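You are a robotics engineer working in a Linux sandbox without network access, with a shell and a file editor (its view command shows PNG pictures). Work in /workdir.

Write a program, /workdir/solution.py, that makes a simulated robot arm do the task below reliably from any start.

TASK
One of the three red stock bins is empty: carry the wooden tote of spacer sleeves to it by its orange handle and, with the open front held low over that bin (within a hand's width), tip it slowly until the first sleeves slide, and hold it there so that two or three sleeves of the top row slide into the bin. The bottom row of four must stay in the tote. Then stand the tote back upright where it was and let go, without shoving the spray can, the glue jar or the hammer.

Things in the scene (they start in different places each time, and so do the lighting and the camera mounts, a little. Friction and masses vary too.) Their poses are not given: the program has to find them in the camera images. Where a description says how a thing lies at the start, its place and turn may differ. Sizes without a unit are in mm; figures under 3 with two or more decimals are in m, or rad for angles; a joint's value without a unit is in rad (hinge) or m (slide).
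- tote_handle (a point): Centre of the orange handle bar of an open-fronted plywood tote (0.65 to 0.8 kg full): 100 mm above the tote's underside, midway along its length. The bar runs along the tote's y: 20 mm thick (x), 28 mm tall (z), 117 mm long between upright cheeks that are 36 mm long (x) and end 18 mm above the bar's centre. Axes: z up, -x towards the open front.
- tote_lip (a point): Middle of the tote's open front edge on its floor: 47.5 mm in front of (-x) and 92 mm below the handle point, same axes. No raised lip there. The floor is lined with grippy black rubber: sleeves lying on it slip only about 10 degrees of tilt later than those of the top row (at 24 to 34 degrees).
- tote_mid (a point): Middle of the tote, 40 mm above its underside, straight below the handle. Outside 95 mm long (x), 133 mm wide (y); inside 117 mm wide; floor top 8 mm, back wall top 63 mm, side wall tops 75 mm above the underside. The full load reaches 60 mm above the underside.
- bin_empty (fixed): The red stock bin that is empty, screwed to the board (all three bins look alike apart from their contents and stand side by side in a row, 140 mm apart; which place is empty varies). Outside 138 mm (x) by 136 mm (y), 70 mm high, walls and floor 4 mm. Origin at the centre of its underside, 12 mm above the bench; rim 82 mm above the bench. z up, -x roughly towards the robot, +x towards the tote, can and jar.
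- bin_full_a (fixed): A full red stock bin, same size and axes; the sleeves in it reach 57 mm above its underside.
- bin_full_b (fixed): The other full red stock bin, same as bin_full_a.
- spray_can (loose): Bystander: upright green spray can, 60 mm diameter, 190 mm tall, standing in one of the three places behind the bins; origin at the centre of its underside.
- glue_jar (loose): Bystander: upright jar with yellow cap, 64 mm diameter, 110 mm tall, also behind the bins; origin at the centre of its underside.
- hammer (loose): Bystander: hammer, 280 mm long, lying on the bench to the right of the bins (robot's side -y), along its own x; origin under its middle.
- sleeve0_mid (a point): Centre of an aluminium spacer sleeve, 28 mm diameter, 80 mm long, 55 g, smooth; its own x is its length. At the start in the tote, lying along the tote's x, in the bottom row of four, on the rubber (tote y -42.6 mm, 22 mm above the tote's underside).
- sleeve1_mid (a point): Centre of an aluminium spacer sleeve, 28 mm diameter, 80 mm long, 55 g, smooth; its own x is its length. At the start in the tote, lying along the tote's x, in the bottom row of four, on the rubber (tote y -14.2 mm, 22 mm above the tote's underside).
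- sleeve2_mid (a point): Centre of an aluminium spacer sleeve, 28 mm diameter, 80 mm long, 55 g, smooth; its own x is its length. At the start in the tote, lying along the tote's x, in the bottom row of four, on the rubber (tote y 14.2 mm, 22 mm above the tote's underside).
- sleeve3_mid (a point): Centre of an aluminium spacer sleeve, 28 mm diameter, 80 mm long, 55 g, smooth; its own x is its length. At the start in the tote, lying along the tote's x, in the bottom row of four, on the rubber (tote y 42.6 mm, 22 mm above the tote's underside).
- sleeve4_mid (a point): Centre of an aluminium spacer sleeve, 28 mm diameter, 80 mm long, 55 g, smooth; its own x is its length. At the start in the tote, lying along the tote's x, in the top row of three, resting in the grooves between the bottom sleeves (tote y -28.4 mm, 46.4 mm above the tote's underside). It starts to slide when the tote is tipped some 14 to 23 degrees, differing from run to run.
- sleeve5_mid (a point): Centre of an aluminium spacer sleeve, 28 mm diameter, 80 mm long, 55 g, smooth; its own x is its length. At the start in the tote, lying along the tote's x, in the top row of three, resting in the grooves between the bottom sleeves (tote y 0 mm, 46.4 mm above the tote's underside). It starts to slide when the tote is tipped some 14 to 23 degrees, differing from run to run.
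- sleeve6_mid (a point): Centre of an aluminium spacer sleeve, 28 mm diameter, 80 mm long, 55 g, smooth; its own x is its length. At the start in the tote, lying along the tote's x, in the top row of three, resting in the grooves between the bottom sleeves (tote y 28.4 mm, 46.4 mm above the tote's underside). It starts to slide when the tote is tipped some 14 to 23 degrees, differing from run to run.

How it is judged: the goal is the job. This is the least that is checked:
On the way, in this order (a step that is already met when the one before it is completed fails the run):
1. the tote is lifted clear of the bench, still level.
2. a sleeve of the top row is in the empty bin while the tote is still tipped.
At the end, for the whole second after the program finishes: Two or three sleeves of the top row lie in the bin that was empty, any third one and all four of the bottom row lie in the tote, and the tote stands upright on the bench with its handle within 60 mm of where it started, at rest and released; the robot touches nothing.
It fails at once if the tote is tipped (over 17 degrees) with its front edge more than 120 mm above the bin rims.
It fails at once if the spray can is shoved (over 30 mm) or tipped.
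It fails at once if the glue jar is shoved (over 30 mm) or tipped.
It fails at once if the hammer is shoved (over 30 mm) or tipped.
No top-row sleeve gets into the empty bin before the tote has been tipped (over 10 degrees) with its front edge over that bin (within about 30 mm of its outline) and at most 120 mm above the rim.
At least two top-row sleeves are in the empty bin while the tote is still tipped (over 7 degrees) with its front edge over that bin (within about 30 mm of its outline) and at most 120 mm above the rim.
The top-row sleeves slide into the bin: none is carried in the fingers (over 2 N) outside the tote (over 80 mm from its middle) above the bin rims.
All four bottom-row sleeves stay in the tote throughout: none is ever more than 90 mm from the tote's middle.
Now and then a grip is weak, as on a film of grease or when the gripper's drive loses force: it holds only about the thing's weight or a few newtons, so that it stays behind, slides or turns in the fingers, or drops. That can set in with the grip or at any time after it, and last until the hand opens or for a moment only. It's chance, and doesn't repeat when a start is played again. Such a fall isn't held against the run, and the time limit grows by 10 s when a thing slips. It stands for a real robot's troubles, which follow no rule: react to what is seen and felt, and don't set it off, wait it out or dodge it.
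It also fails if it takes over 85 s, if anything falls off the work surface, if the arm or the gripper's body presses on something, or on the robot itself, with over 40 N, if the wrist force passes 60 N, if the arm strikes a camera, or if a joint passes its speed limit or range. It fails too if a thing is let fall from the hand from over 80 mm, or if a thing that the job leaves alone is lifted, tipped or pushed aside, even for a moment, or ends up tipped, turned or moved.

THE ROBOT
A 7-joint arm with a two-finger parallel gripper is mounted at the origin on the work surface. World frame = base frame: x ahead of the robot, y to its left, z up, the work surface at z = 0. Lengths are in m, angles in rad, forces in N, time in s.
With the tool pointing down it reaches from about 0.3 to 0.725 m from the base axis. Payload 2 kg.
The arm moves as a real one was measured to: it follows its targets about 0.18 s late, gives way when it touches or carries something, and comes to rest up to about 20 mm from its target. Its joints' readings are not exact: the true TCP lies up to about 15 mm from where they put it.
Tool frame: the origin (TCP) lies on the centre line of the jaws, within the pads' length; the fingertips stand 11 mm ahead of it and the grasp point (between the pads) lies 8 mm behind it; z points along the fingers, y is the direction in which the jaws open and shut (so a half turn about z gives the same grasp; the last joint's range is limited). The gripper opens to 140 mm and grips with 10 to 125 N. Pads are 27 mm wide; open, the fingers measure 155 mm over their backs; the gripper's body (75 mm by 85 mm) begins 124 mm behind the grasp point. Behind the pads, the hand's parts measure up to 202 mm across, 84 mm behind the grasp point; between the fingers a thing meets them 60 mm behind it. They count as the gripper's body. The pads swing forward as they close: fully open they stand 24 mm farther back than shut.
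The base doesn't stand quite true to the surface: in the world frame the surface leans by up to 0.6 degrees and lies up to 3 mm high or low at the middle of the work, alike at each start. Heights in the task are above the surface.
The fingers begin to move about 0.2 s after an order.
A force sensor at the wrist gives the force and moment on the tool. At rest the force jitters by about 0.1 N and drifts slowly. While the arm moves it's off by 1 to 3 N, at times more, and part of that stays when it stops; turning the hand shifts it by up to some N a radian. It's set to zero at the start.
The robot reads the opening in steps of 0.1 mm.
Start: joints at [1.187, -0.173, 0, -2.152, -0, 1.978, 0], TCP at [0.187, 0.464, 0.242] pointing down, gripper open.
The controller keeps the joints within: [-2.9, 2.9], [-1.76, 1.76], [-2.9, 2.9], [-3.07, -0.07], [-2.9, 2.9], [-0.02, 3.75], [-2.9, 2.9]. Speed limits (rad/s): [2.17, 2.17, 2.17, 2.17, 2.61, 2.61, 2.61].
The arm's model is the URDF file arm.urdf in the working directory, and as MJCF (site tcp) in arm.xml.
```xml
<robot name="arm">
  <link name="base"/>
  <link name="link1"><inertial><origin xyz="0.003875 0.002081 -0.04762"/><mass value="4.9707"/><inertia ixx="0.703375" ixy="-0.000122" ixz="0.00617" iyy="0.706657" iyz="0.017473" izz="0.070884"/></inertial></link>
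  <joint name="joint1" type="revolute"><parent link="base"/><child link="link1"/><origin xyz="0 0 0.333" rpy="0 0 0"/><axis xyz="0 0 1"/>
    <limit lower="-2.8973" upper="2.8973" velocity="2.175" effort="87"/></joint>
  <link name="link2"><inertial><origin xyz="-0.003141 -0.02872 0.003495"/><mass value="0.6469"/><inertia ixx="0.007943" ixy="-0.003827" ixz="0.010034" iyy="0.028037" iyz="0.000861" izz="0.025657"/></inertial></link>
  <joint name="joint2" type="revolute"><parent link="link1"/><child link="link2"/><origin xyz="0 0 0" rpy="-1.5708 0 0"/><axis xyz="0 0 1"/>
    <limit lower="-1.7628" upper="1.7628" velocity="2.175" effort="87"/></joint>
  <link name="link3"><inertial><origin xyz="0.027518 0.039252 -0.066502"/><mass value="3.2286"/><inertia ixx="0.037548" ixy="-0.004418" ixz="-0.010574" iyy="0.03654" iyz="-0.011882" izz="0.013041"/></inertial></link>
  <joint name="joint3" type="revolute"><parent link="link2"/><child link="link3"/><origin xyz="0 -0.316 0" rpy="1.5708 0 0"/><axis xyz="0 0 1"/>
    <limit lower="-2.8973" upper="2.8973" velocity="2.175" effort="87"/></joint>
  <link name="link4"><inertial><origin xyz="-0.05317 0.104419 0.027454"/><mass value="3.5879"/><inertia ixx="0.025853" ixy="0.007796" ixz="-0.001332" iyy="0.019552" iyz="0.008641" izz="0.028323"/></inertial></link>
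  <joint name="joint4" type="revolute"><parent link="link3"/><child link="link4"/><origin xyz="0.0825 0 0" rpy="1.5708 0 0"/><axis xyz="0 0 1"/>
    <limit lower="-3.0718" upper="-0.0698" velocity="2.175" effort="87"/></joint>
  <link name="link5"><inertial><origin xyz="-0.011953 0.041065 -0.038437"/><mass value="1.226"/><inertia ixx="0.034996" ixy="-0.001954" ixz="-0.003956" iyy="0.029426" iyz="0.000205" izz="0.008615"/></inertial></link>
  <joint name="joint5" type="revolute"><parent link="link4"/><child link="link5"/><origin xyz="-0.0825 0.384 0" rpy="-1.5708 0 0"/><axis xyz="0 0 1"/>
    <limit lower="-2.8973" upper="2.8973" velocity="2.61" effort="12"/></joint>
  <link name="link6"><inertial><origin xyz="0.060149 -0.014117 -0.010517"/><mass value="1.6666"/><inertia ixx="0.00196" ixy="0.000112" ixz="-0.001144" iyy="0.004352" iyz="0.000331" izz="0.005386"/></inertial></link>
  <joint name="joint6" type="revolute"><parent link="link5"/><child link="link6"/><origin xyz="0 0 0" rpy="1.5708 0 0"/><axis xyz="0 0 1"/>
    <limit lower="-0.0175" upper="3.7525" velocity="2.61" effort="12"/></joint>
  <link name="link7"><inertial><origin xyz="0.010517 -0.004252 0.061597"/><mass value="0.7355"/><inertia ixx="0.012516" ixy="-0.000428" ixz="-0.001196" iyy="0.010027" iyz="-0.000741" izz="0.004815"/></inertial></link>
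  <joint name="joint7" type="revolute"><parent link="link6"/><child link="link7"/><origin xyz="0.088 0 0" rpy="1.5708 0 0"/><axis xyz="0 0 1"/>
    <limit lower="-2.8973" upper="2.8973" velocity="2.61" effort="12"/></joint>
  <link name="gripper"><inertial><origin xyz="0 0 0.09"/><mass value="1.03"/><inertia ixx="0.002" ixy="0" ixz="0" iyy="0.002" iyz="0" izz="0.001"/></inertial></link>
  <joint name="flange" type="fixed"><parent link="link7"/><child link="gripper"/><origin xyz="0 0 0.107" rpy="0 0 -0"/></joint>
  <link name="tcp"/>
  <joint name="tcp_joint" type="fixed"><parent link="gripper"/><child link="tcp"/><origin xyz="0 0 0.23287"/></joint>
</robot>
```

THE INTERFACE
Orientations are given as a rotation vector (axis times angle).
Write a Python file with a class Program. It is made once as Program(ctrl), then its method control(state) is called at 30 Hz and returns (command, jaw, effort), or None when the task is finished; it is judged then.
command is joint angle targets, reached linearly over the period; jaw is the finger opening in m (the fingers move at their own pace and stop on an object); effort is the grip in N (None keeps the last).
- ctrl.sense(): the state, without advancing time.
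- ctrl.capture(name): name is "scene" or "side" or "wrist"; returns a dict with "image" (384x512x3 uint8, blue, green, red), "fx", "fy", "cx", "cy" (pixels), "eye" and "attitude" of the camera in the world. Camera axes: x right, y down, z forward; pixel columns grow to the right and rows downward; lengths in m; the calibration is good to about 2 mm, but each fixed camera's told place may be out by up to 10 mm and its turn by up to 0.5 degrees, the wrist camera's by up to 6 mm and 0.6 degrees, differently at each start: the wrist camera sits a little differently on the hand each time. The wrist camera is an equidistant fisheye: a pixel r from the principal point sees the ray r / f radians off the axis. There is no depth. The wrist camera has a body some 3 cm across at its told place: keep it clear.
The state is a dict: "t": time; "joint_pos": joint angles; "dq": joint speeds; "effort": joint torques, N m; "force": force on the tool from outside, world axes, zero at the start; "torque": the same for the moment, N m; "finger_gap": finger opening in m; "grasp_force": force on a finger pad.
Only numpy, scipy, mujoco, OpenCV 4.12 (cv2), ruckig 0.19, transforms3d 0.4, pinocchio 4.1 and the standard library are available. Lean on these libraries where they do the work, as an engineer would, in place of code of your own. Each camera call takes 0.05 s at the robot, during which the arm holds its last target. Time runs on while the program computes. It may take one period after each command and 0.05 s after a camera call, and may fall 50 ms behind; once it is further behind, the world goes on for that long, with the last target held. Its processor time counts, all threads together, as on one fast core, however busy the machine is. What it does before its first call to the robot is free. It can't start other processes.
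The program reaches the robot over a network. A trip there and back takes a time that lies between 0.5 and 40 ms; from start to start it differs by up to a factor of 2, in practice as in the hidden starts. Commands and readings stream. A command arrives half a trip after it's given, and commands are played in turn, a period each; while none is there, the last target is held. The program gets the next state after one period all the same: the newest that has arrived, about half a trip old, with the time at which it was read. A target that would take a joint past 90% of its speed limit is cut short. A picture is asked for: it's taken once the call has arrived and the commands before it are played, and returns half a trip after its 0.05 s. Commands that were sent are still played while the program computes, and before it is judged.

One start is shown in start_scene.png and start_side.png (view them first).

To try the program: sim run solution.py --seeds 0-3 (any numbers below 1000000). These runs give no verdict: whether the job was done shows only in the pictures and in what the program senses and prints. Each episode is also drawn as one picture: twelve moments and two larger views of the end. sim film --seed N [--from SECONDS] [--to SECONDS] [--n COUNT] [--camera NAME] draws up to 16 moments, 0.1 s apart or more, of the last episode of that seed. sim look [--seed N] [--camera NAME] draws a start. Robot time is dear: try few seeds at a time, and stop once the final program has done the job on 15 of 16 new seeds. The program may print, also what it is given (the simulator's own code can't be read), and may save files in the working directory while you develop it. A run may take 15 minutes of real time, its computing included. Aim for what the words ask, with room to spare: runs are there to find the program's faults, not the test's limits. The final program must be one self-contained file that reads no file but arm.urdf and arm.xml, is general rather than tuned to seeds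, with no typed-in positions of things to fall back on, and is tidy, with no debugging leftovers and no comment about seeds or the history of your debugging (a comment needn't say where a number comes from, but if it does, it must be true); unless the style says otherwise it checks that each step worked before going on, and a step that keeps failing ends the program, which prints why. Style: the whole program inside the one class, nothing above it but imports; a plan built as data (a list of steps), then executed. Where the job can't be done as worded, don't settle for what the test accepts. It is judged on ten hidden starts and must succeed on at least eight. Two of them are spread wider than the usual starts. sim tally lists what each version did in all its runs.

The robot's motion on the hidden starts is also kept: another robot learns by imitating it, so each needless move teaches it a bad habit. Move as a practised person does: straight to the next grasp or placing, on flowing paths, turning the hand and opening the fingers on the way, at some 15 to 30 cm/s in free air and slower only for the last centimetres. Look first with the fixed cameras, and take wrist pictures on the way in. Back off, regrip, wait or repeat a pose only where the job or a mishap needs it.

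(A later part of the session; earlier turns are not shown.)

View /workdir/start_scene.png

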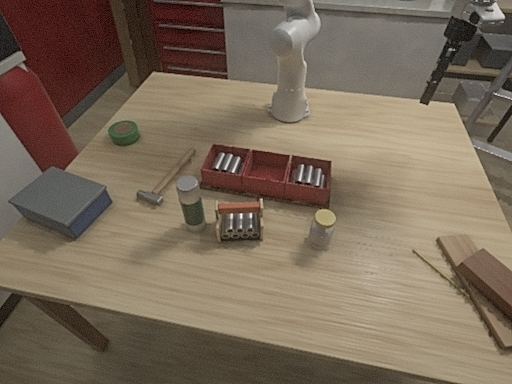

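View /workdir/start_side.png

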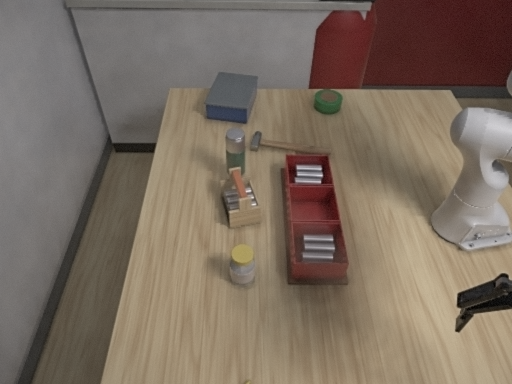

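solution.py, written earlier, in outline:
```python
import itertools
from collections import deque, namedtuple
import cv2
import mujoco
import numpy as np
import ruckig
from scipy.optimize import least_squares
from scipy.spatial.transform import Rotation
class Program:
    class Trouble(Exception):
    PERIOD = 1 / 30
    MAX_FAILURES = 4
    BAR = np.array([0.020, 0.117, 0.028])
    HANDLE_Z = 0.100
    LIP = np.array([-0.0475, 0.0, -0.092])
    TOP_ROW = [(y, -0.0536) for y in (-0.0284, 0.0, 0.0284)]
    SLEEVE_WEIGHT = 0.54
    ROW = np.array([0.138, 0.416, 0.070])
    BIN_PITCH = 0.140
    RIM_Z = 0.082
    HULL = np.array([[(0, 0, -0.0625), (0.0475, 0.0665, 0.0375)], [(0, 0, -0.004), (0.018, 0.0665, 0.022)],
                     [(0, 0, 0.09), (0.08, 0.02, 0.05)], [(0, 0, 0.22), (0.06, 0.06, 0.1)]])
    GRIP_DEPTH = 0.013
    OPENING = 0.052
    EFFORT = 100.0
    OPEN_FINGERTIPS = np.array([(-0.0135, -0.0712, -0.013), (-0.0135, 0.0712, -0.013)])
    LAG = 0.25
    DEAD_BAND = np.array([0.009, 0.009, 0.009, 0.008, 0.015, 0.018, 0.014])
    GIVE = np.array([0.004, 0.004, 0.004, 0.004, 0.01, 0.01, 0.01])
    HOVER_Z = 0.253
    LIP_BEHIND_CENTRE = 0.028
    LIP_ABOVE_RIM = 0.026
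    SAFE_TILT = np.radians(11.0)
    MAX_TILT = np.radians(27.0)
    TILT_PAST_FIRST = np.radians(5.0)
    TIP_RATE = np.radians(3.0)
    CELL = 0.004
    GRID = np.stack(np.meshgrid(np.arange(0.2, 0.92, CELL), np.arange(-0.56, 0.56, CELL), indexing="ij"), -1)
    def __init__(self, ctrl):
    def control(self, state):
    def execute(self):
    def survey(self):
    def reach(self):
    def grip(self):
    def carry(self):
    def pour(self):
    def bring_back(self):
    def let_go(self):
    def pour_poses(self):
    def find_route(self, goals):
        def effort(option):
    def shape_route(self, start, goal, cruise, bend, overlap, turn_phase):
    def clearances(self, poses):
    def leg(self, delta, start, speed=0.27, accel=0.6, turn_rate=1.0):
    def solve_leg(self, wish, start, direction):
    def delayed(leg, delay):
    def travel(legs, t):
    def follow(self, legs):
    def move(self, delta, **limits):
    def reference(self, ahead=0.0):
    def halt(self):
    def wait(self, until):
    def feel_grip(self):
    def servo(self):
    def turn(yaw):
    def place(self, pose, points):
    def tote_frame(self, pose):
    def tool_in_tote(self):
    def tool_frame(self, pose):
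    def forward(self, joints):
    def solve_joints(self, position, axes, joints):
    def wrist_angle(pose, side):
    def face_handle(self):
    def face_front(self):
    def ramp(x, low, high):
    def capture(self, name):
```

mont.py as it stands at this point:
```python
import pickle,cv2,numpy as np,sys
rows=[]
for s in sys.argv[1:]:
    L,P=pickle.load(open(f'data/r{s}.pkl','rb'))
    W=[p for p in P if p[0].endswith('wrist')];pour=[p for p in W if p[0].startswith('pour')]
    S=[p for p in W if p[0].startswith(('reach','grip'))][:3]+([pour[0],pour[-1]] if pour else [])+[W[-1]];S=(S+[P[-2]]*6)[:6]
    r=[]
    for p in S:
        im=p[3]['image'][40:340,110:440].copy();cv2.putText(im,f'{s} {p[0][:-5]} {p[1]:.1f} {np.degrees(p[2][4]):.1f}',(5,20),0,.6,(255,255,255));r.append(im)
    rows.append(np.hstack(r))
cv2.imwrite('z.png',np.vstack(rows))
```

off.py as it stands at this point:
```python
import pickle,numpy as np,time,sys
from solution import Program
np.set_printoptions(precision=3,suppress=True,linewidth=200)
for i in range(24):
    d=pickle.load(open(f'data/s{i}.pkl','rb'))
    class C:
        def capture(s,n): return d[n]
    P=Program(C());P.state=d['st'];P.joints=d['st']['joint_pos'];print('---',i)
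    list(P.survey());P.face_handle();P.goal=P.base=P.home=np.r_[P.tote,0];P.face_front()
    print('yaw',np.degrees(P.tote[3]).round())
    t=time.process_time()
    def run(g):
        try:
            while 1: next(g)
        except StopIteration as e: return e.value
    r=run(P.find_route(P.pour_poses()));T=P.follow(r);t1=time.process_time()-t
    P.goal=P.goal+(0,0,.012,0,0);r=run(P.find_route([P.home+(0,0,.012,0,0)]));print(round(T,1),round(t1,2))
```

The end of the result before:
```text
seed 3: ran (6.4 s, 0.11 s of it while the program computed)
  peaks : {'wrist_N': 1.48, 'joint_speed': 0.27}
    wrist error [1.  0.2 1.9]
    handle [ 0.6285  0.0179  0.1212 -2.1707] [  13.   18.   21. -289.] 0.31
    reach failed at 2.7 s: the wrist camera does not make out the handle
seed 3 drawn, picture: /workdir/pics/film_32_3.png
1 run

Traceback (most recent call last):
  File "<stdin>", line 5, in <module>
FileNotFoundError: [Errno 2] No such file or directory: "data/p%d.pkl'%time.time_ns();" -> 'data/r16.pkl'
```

```bash
cd /workdir; cat log | cut -c1-200; ls data | grep -v ^s; python mont.py 3 9
```

View /workdir/z.png

```text
seed 9: ran (24.81 s, 0.13 s of it while the program computed)
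  peaks (forces smoothed over 0.04 s; joint_speed as a share of its limit): {'wrist_N': 9.82, 'joint_speed': 0.35}
  printed:
    wrist error [-1.7  0.6  0.5]
    handle [ 0.5784 -0.2568  0.1125 -1.3331] [  9. -21.  12.  30.] 1.0
    handle [ 0.5727 -0.2594  0.1105 -1.3353] [-6. -3. -2. -2.] 0.83
    front [ 0.01  0.01  0.28 -0.  ]
    route (0, np.float64(-9.882912568683148), 0.0, None, 0.55, 0, array([0.16426518, 0.31997958, 0.018     ]))
    seat [  0.4  -0.    0.8 -15.5] 0.75
    pour failed at 21.4 s: no sleeves
    data/p1799217245250575136.pkl
seed 16: stopped at 59.89 s: the program stopped with an error, or used up its computing time (59.89 s, 0.11 s of it while the program computed)
  peaks (forces smoothed over 0.04 s; joint_speed as a share of its limit): {'wrist_N': 9.79, 'joint_speed': 0.33}
  printed:
    Traceback (most recent call last):
      File "/workdir/dev.py", line 724, in control
        f='data/p%d.pkl'%time.time_ns(); pickle.dump((s.L,s.P),open(f,'wb')); print(f); return None
                                         ~~~~~~~~~~~^^^^^^^^^^^^^^^^^^^^^^^^
    OSError: [Errno 27] File too large
    wrist error [ 1.5 -3.5  1.3]
    handle [ 6.1900e-01  1.8000e-03  1.1920e-01 -2.7236e+00] [  3.   3.  19. -37.] 0.86
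    handle [ 6.1900e-01 -2.7000e-03  1.1580e-01 -2.7148e+00] [-0. -5. -3.  9.] 0.86
    front [-0.54 -0.25 -0.01 -0.  ]
    route (0, np.float64(-26.80098321497686), 0.0, None, 0.55, 0, array([0.06347222, 0.06997755, 0.018     ]))
    seat [-0.4  1.4 -1.3  1.3] 0.75
    fallen 2.938258523549064 21.314186550931204 [-0.0015 -0.002  -0.002 ]
    route (0, np.float64(26.800983214976853), 0.0, None, 0.55, 0, array([0.06347222, 0.07012991, 0.03      ]))
seed 19: ran (30.39 s, 0.15 s of it while the program computed)
  peaks (forces smoothed over 0.04 s; joint_speed as a share of its limit): {'wrist_N': 9.29, 'joint_speed': 0.34}
  printed:
    wrist error [ 3.9 -0.4 -0.7]
    handle [ 0.5855  0.2171  0.1119 -0.2992] [12. -4. 12. -3.] 0.67
    handle [ 0.5821  0.2137  0.1085 -0.2971] [-3. -3. -3.  2.] 0.94
    front [-0.64 -0.05 -0.07 -0.  ]
    route (0, np.float64(11.073025166876173), 0.0, None, 0.55, 0, array([0.23572488, 0.10601683, 0.018     ]))
    seat [ 0.2 -1.8 -0.1  0.1] 0.94
    fallen 2.6614344997501314 17.979902402931383 [-0.004 -0.002 -0.003]
    route (0, np.float64(-11.073025166876173), 0.0, None, 0.55, 0, array([0.23719281, 0.10832411, 0.02995976]))
    data/p1799217299982400784.pkl
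seed 9 drawn, picture: /workdir/pics/film_35_9.png
seed 16 drawn, picture: /workdir/pics/film_35_16.png
seed 19 drawn, picture: /workdir/pics/film_35_19.png
3 run
p1799216212853073075.pkl
p1799217299982400784.pkl
p1799217398466077918.pkl
r3.pkl
r9.pkl
```

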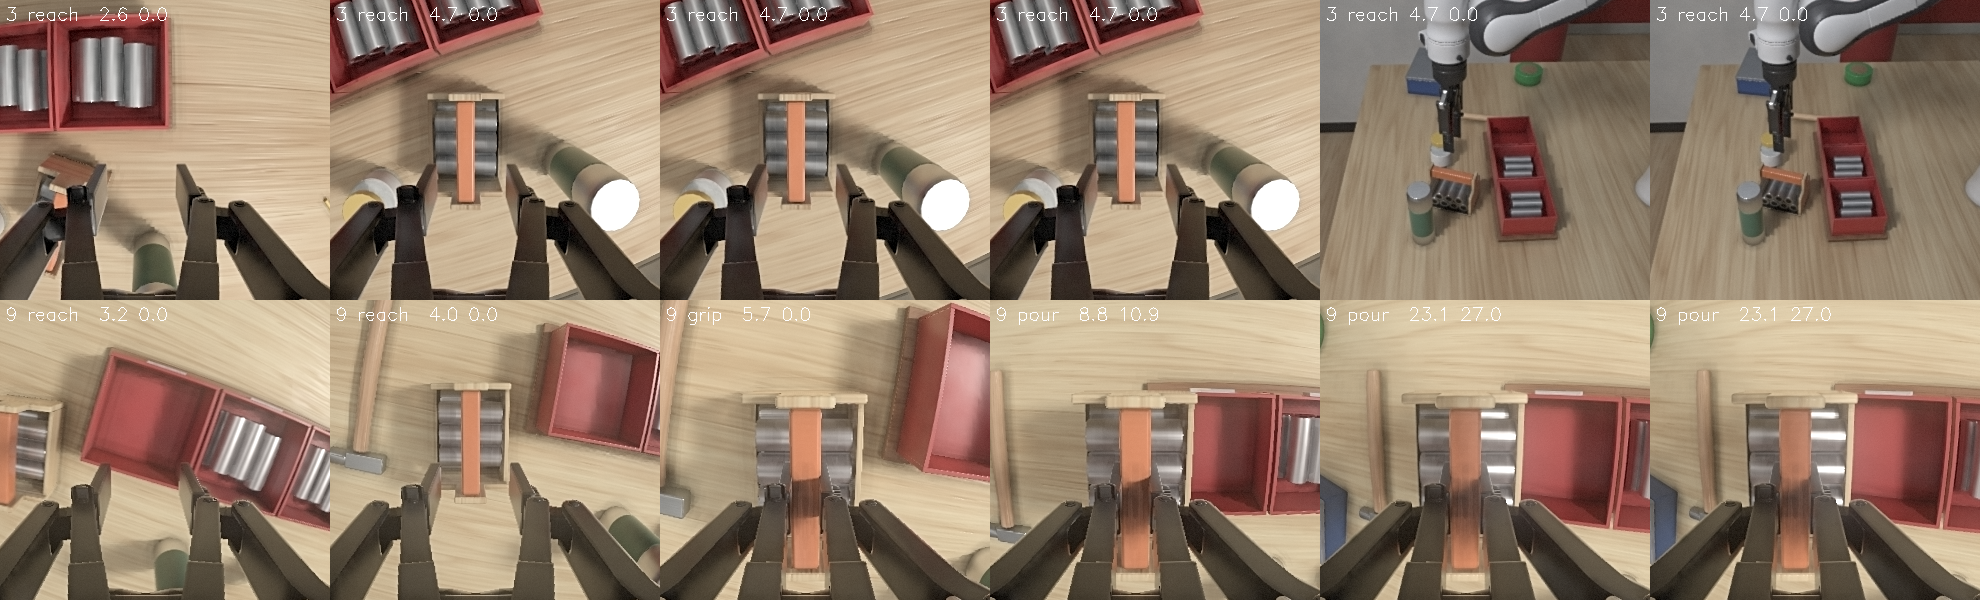

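```bash
cd /workdir; mv data/p1799217299982400784.pkl data/r19.pkl; rm data/p1799217398466077918.pkl; mv data/p179*.pkl data/probe10.pkl; cat > lib.py <<'E'
import pickle,cv2,numpy as np,sys,time
from solution import Program
np.set_printoptions(precision=3,suppress=True,linewidth=200)
def load(s):
    L,P=pickle.load(open(f'data/r{s}.pkl','rb'))
    for p in P:
        if p[3]['image'].ndim<3: p[3]['image']=cv2.imdecode(p[3]['image'],1)
    return L,P
def prog(p):
    class C:
        def capture(s,n): return p[3]
    G=Program(C());x=p[4];G.side=x['side'];G.seat=x['seat'];G.mount=x['mount'];G.wrist_error=x['err'];G.tote=x['tote'];G.row=x['row'];G.empty=x['empty'];return G
def run(g):
    try:
        while 1: next(g)
    except StopIteration as e: return e.value
E
cat > t1.py <<'E'
from lib import *
L,P=load(19)
for p in P:
    if p[0].startswith('pour'):
        G=prog(p);v=G.capture_in_hand();print(round(p[1],2),round(np.degrees(p[2][4]),1),G.sleeve_edges(v)*1e3,G.fit_box(v,'warm',G.BAR,G.seat,(5,),free=range(4))[0]*1e3)
rows=[]
for i in range(24):
    d=pickle.load(open(f'data/s{i}.pkl','rb'))
    class C:
        def capture(s,n): return d[n]
    G=Program(C());G.state=d['st'];list(G.survey());r=[]
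    for v in G.views:
        e=(v['eye']-G.tote[:3])@G.turn(G.tote[3]);sg=np.sign(e[0])
        pts=np.array([[(sg*.0475,y,z-.1) for y in np.linspace(-.09,.09,180)] for z in np.linspace(.09,-.02,110)])
        im=cv2.remap(v['image'],G.project(v,G.place(G.tote,pts)).astype(np.float32),None,1);cv2.rectangle(im,(50,44),(130,80),(255,0,0));cv2.putText(im,f'{i} {abs(e[0])/np.linalg.norm(e):.2f} {-sg*G.openness(v):.2f}',(2,12),0,.45,(255,255,255));r.append(im)
    rows.append(np.hstack(r))
cv2.imwrite('z.png',np.vstack([np.hstack(rows[k*4:k*4+4]) for k in range(6)]))
E
python t1.py | grep -v wrist; python pl.py data/r19.pkl
```

View /workdir/z.png

View /workdir/plot.png

View /workdir/pics/film_35_16.png

```text
8.17 10.9 [42.5 42.5 42.5] [-0.05  -1.547  0.444 -0.643]
8.34 11.0 [42.5 42.5 42.5] [-0.111 -1.474  0.77  -1.691]
8.52 11.0 [42.5 42.5 42.5] [-0.085 -1.474  0.723 -1.68 ]
8.69 11.0 [42.5 42.5 42.5] [-0.082 -1.438  0.674 -1.812]
8.88 11.1 [42.5 42.5 42.5] [-0.104 -1.478  0.777 -1.644]
9.05 11.3 [37.5 42.5 42.5] [-0.057 -1.596  0.384 -2.638]
9.22 11.4 [42.5 42.5 42.5] [-0.062 -1.488  0.587 -2.566]
9.4 11.4 [42.5 42.5 42.5] [-0.056 -1.595  0.398 -2.491]
9.58 11.4 [42.5 42.5 42.5] [-0.052 -1.583  0.519 -2.478]
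9.77 11.4 [42.5 42.5 42.5] [-0.078 -1.624  0.557 -3.218]
9.94 11.4 [42.5 42.5 42.5] [-0.046 -1.564  0.727 -2.574]
10.12 11.4 [37.5 42.5 42.5] [-0.046 -1.564  0.727 -2.574]
10.29 11.4 [37.5 42.5 42.5] [-0.05  -1.523  0.652 -2.733]
10.47 11.4 [42.5 42.5 42.5] [-0.06  -1.589  0.474 -2.703]
10.65 11.4 [42.5 42.5 42.5] [-0.111 -1.562  0.685 -3.077]
10.82 11.4 [37.5 42.5 42.5] [-0.038 -1.562  0.735 -2.677]
11.0 11.4 [42.5 42.5 42.5] [-0.043 -1.503  0.865 -2.782]
11.18 11.4 [42.5 42.5 42.5] [-0.081 -1.585  0.553 -2.505]
11.37 11.4 [42.5 42.5 42.5] [-0.007 -1.572  0.697 -2.326]
11.54 11.4 [42.5 42.5 42.5] [-0.045 -1.509  0.8   -2.722]
11.72 11.4 [42.5 42.5 42.5] [-0.046 -1.564  0.727 -2.574]
11.9 11.4 [42.5 42.5 42.5] [-0.048 -1.52   0.685 -2.649]
12.08 11.4 [42.5 42.5 42.5] [-0.01  -1.53   0.622 -2.488]
12.26 11.4 [42.5 42.5 42.5] [-0.046 -1.564  0.727 -2.576]
12.43 11.5 [37.5 42.5 42.5] [-0.053 -1.587  0.478 -2.517]
12.61 11.6 [42.5 42.5 42.5] [-0.067 -1.579  0.598 -2.608]
12.79 11.6 [42.5 42.5 42.5] [-0.045 -1.509  0.8   -2.721]
12.97 11.6 [38.  42.5 42.5] [-0.048 -1.517  0.717 -2.817]
13.14 11.6 [42.5 42.5 42.5] [-0.06  -1.589  0.474 -2.705]
13.32 11.6 [42.5 42.5 42.5] [-0.049 -1.575  0.612 -2.502]
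13.5 11.6 [37.5 42.5 42.5] [-0.01  -1.582  0.585 -2.26 ]
13.68 11.6 [42.5 42.5 42.5] [-0.054 -1.587  0.479 -2.518]
13.86 11.6 [42.5 42.5 42.5] [-0.048 -1.52   0.685 -2.648]
14.03 11.6 [42.5 42.5 42.5] [-0.08  -1.515  0.703 -3.781]
14.21 11.6 [42.5 42.5 42.5] [-0.075 -1.516  0.701 -3.416]
14.39 11.6 [38.  42.5 42.5] [-0.049 -1.575  0.612 -2.502]
14.57 11.6 [42.5 42.5 43. ] [-0.051 -1.528  0.602 -2.758]
14.74 11.6 [42.5 42.5 43. ] [-0.052 -1.532  0.552 -2.663]
14.92 11.6 [42.5 42.5 43. ] [-0.053 -1.587  0.478 -2.517]
15.1 11.6 [42.5 42.5 43. ] [-0.049 -1.575  0.612 -2.504]
15.28 11.6 [42.5 42.5 43. ] [-0.049 -1.575  0.612 -2.502]
15.46 11.6 [42.5 42.5 43. ] [-0.045 -1.509  0.8   -2.722]
15.63 11.6 [42.5 42.5 43. ] [-0.049 -1.575  0.612 -2.502]
15.82 11.6 [42.5 42.5 43. ] [-0.049 -1.575  0.612 -2.502]
16.0 11.7 [42.5 42.5 43. ] [-0.048 -1.52   0.685 -2.649]
16.18 11.9 [42.5 42.5 43. ] [-0.04  -1.518  0.692 -2.749]
16.35 12.1 [43.  42.5 43. ] [-0.133 -1.42   0.802 -3.712]
16.52 12.4 [43.  42.5 43. ] [-0.084 -1.46   0.849 -3.729]
16.71 12.7 [43.  42.5 43. ] [-0.048 -1.516  0.772 -3.552]
16.88 13.0 [43.  42.5 43. ] [-0.041 -1.516  0.771 -2.611]
17.06 13.3 [43.  42.5 43. ] [-0.086 -1.527  0.73  -2.737]
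17.23 13.6 [43.  42.5 43. ] [-0.108 -1.504  0.942 -3.753]
17.42 13.9 [43. 43. 43.] [-0.073 -1.514  0.868 -1.466]
17.6 14.2 [43. 43. 43.] [-0.118 -1.556  0.929 -0.765]
17.77 14.5 [43. 43. 43.] [-0.073 -1.578  0.684  0.052]
17.95 14.8 [43. 43. 43.] [-0.029 -1.626  0.661 -1.911]
18.12 15.1 [43. 43. 43.] [-0.043 -1.504  1.004 -0.767]
18.31 15.4 [37.5 43.  43.5] [-0.104 -1.495  1.141  0.026]
18.48 15.5 [43.5 43.  43.5] [-0.126 -1.59   1.08  -2.011]
18.66 15.5 [43.5 43.  43.5] [-0.12  -1.581  1.233 -1.239]
18.83 15.5 [44. 43. 44.] [-0.019 -1.621  1.177  0.079]
19.02 15.5 [44. 43. 44.] [-0.082 -1.609  1.241 -1.446]
19.2 15.5 [44. 43. 44.] [-0.126 -1.614  1.261 -1.441]
19.38 15.5 [44.5 43.  44.5] [-0.09  -1.587  1.585 -2.373]
19.55 15.5 [44.5 43.  44.5] [-0.087 -1.572  1.663 -1.971]
19.73 15.6 [44.5 43.  45. ] [-0.094 -1.587  1.516 -1.57 ]
19.92 15.7 [45. 43. 45.] [-0.137 -1.587  1.518 -1.239]
20.09 15.8 [45.  43.  45.5] [-0.117 -1.588  1.529 -1.359]
20.27 16.1 [45.  43.  45.5] [-0.107 -1.566  1.311 -1.56 ]
20.44 16.3 [45.5 43.  45.5] [-0.112 -1.531  1.264  0.007]
20.62 16.6 [45.5 43.  46. ] [-0.153 -1.663  0.832 -0.316]
20.8 16.9 [46.  43.5 46. ] [-0.134 -1.565  0.944  0.264]
20.98 17.2 [46.5 44.  46.5] [-0.132 -1.571  0.871  0.212]
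21.15 17.5 [47.  45.5 48. ] [-0.118 -1.592  0.527 -1.953]
21.33 17.8 [49.5 50.5 51. ] [-0.123 -1.562  0.956 -0.011]
21.52 18.0 [55.  60.  58.5] [-0.083 -1.493  1.119  0.471]
21.69 18.0 [64. 76. 70.] [-0.113 -1.483  0.737 -1.082]
21.87 18.0 [78.  92.5 88.5] [-0.061 -1.456  1.039 -2.822]
22.04 18.0 [86.  40.  39.5] [-0.041 -1.583  0.722 -4.968]
22.23 18.0 [39.  40.5 39.5] [-0.065 -1.728 -0.275 -4.717]
22.4 18.0 [38.5 40.  39.5] [-0.071 -1.709 -0.131 -4.705]
22.57 18.0 [38.5 40.5 39.5] [-0.065 -1.728 -0.275 -4.717]
22.75 18.0 [38.5 40.5 39.5] [-0.033 -1.711 -0.137 -4.268]
22.93 18.0 [39.  40.5 39.5] [-0.046 -1.704 -0.043 -4.461]
23.12 18.0 [38.5 40.5 39.5] [-0.069 -1.729 -0.279 -4.743]
```

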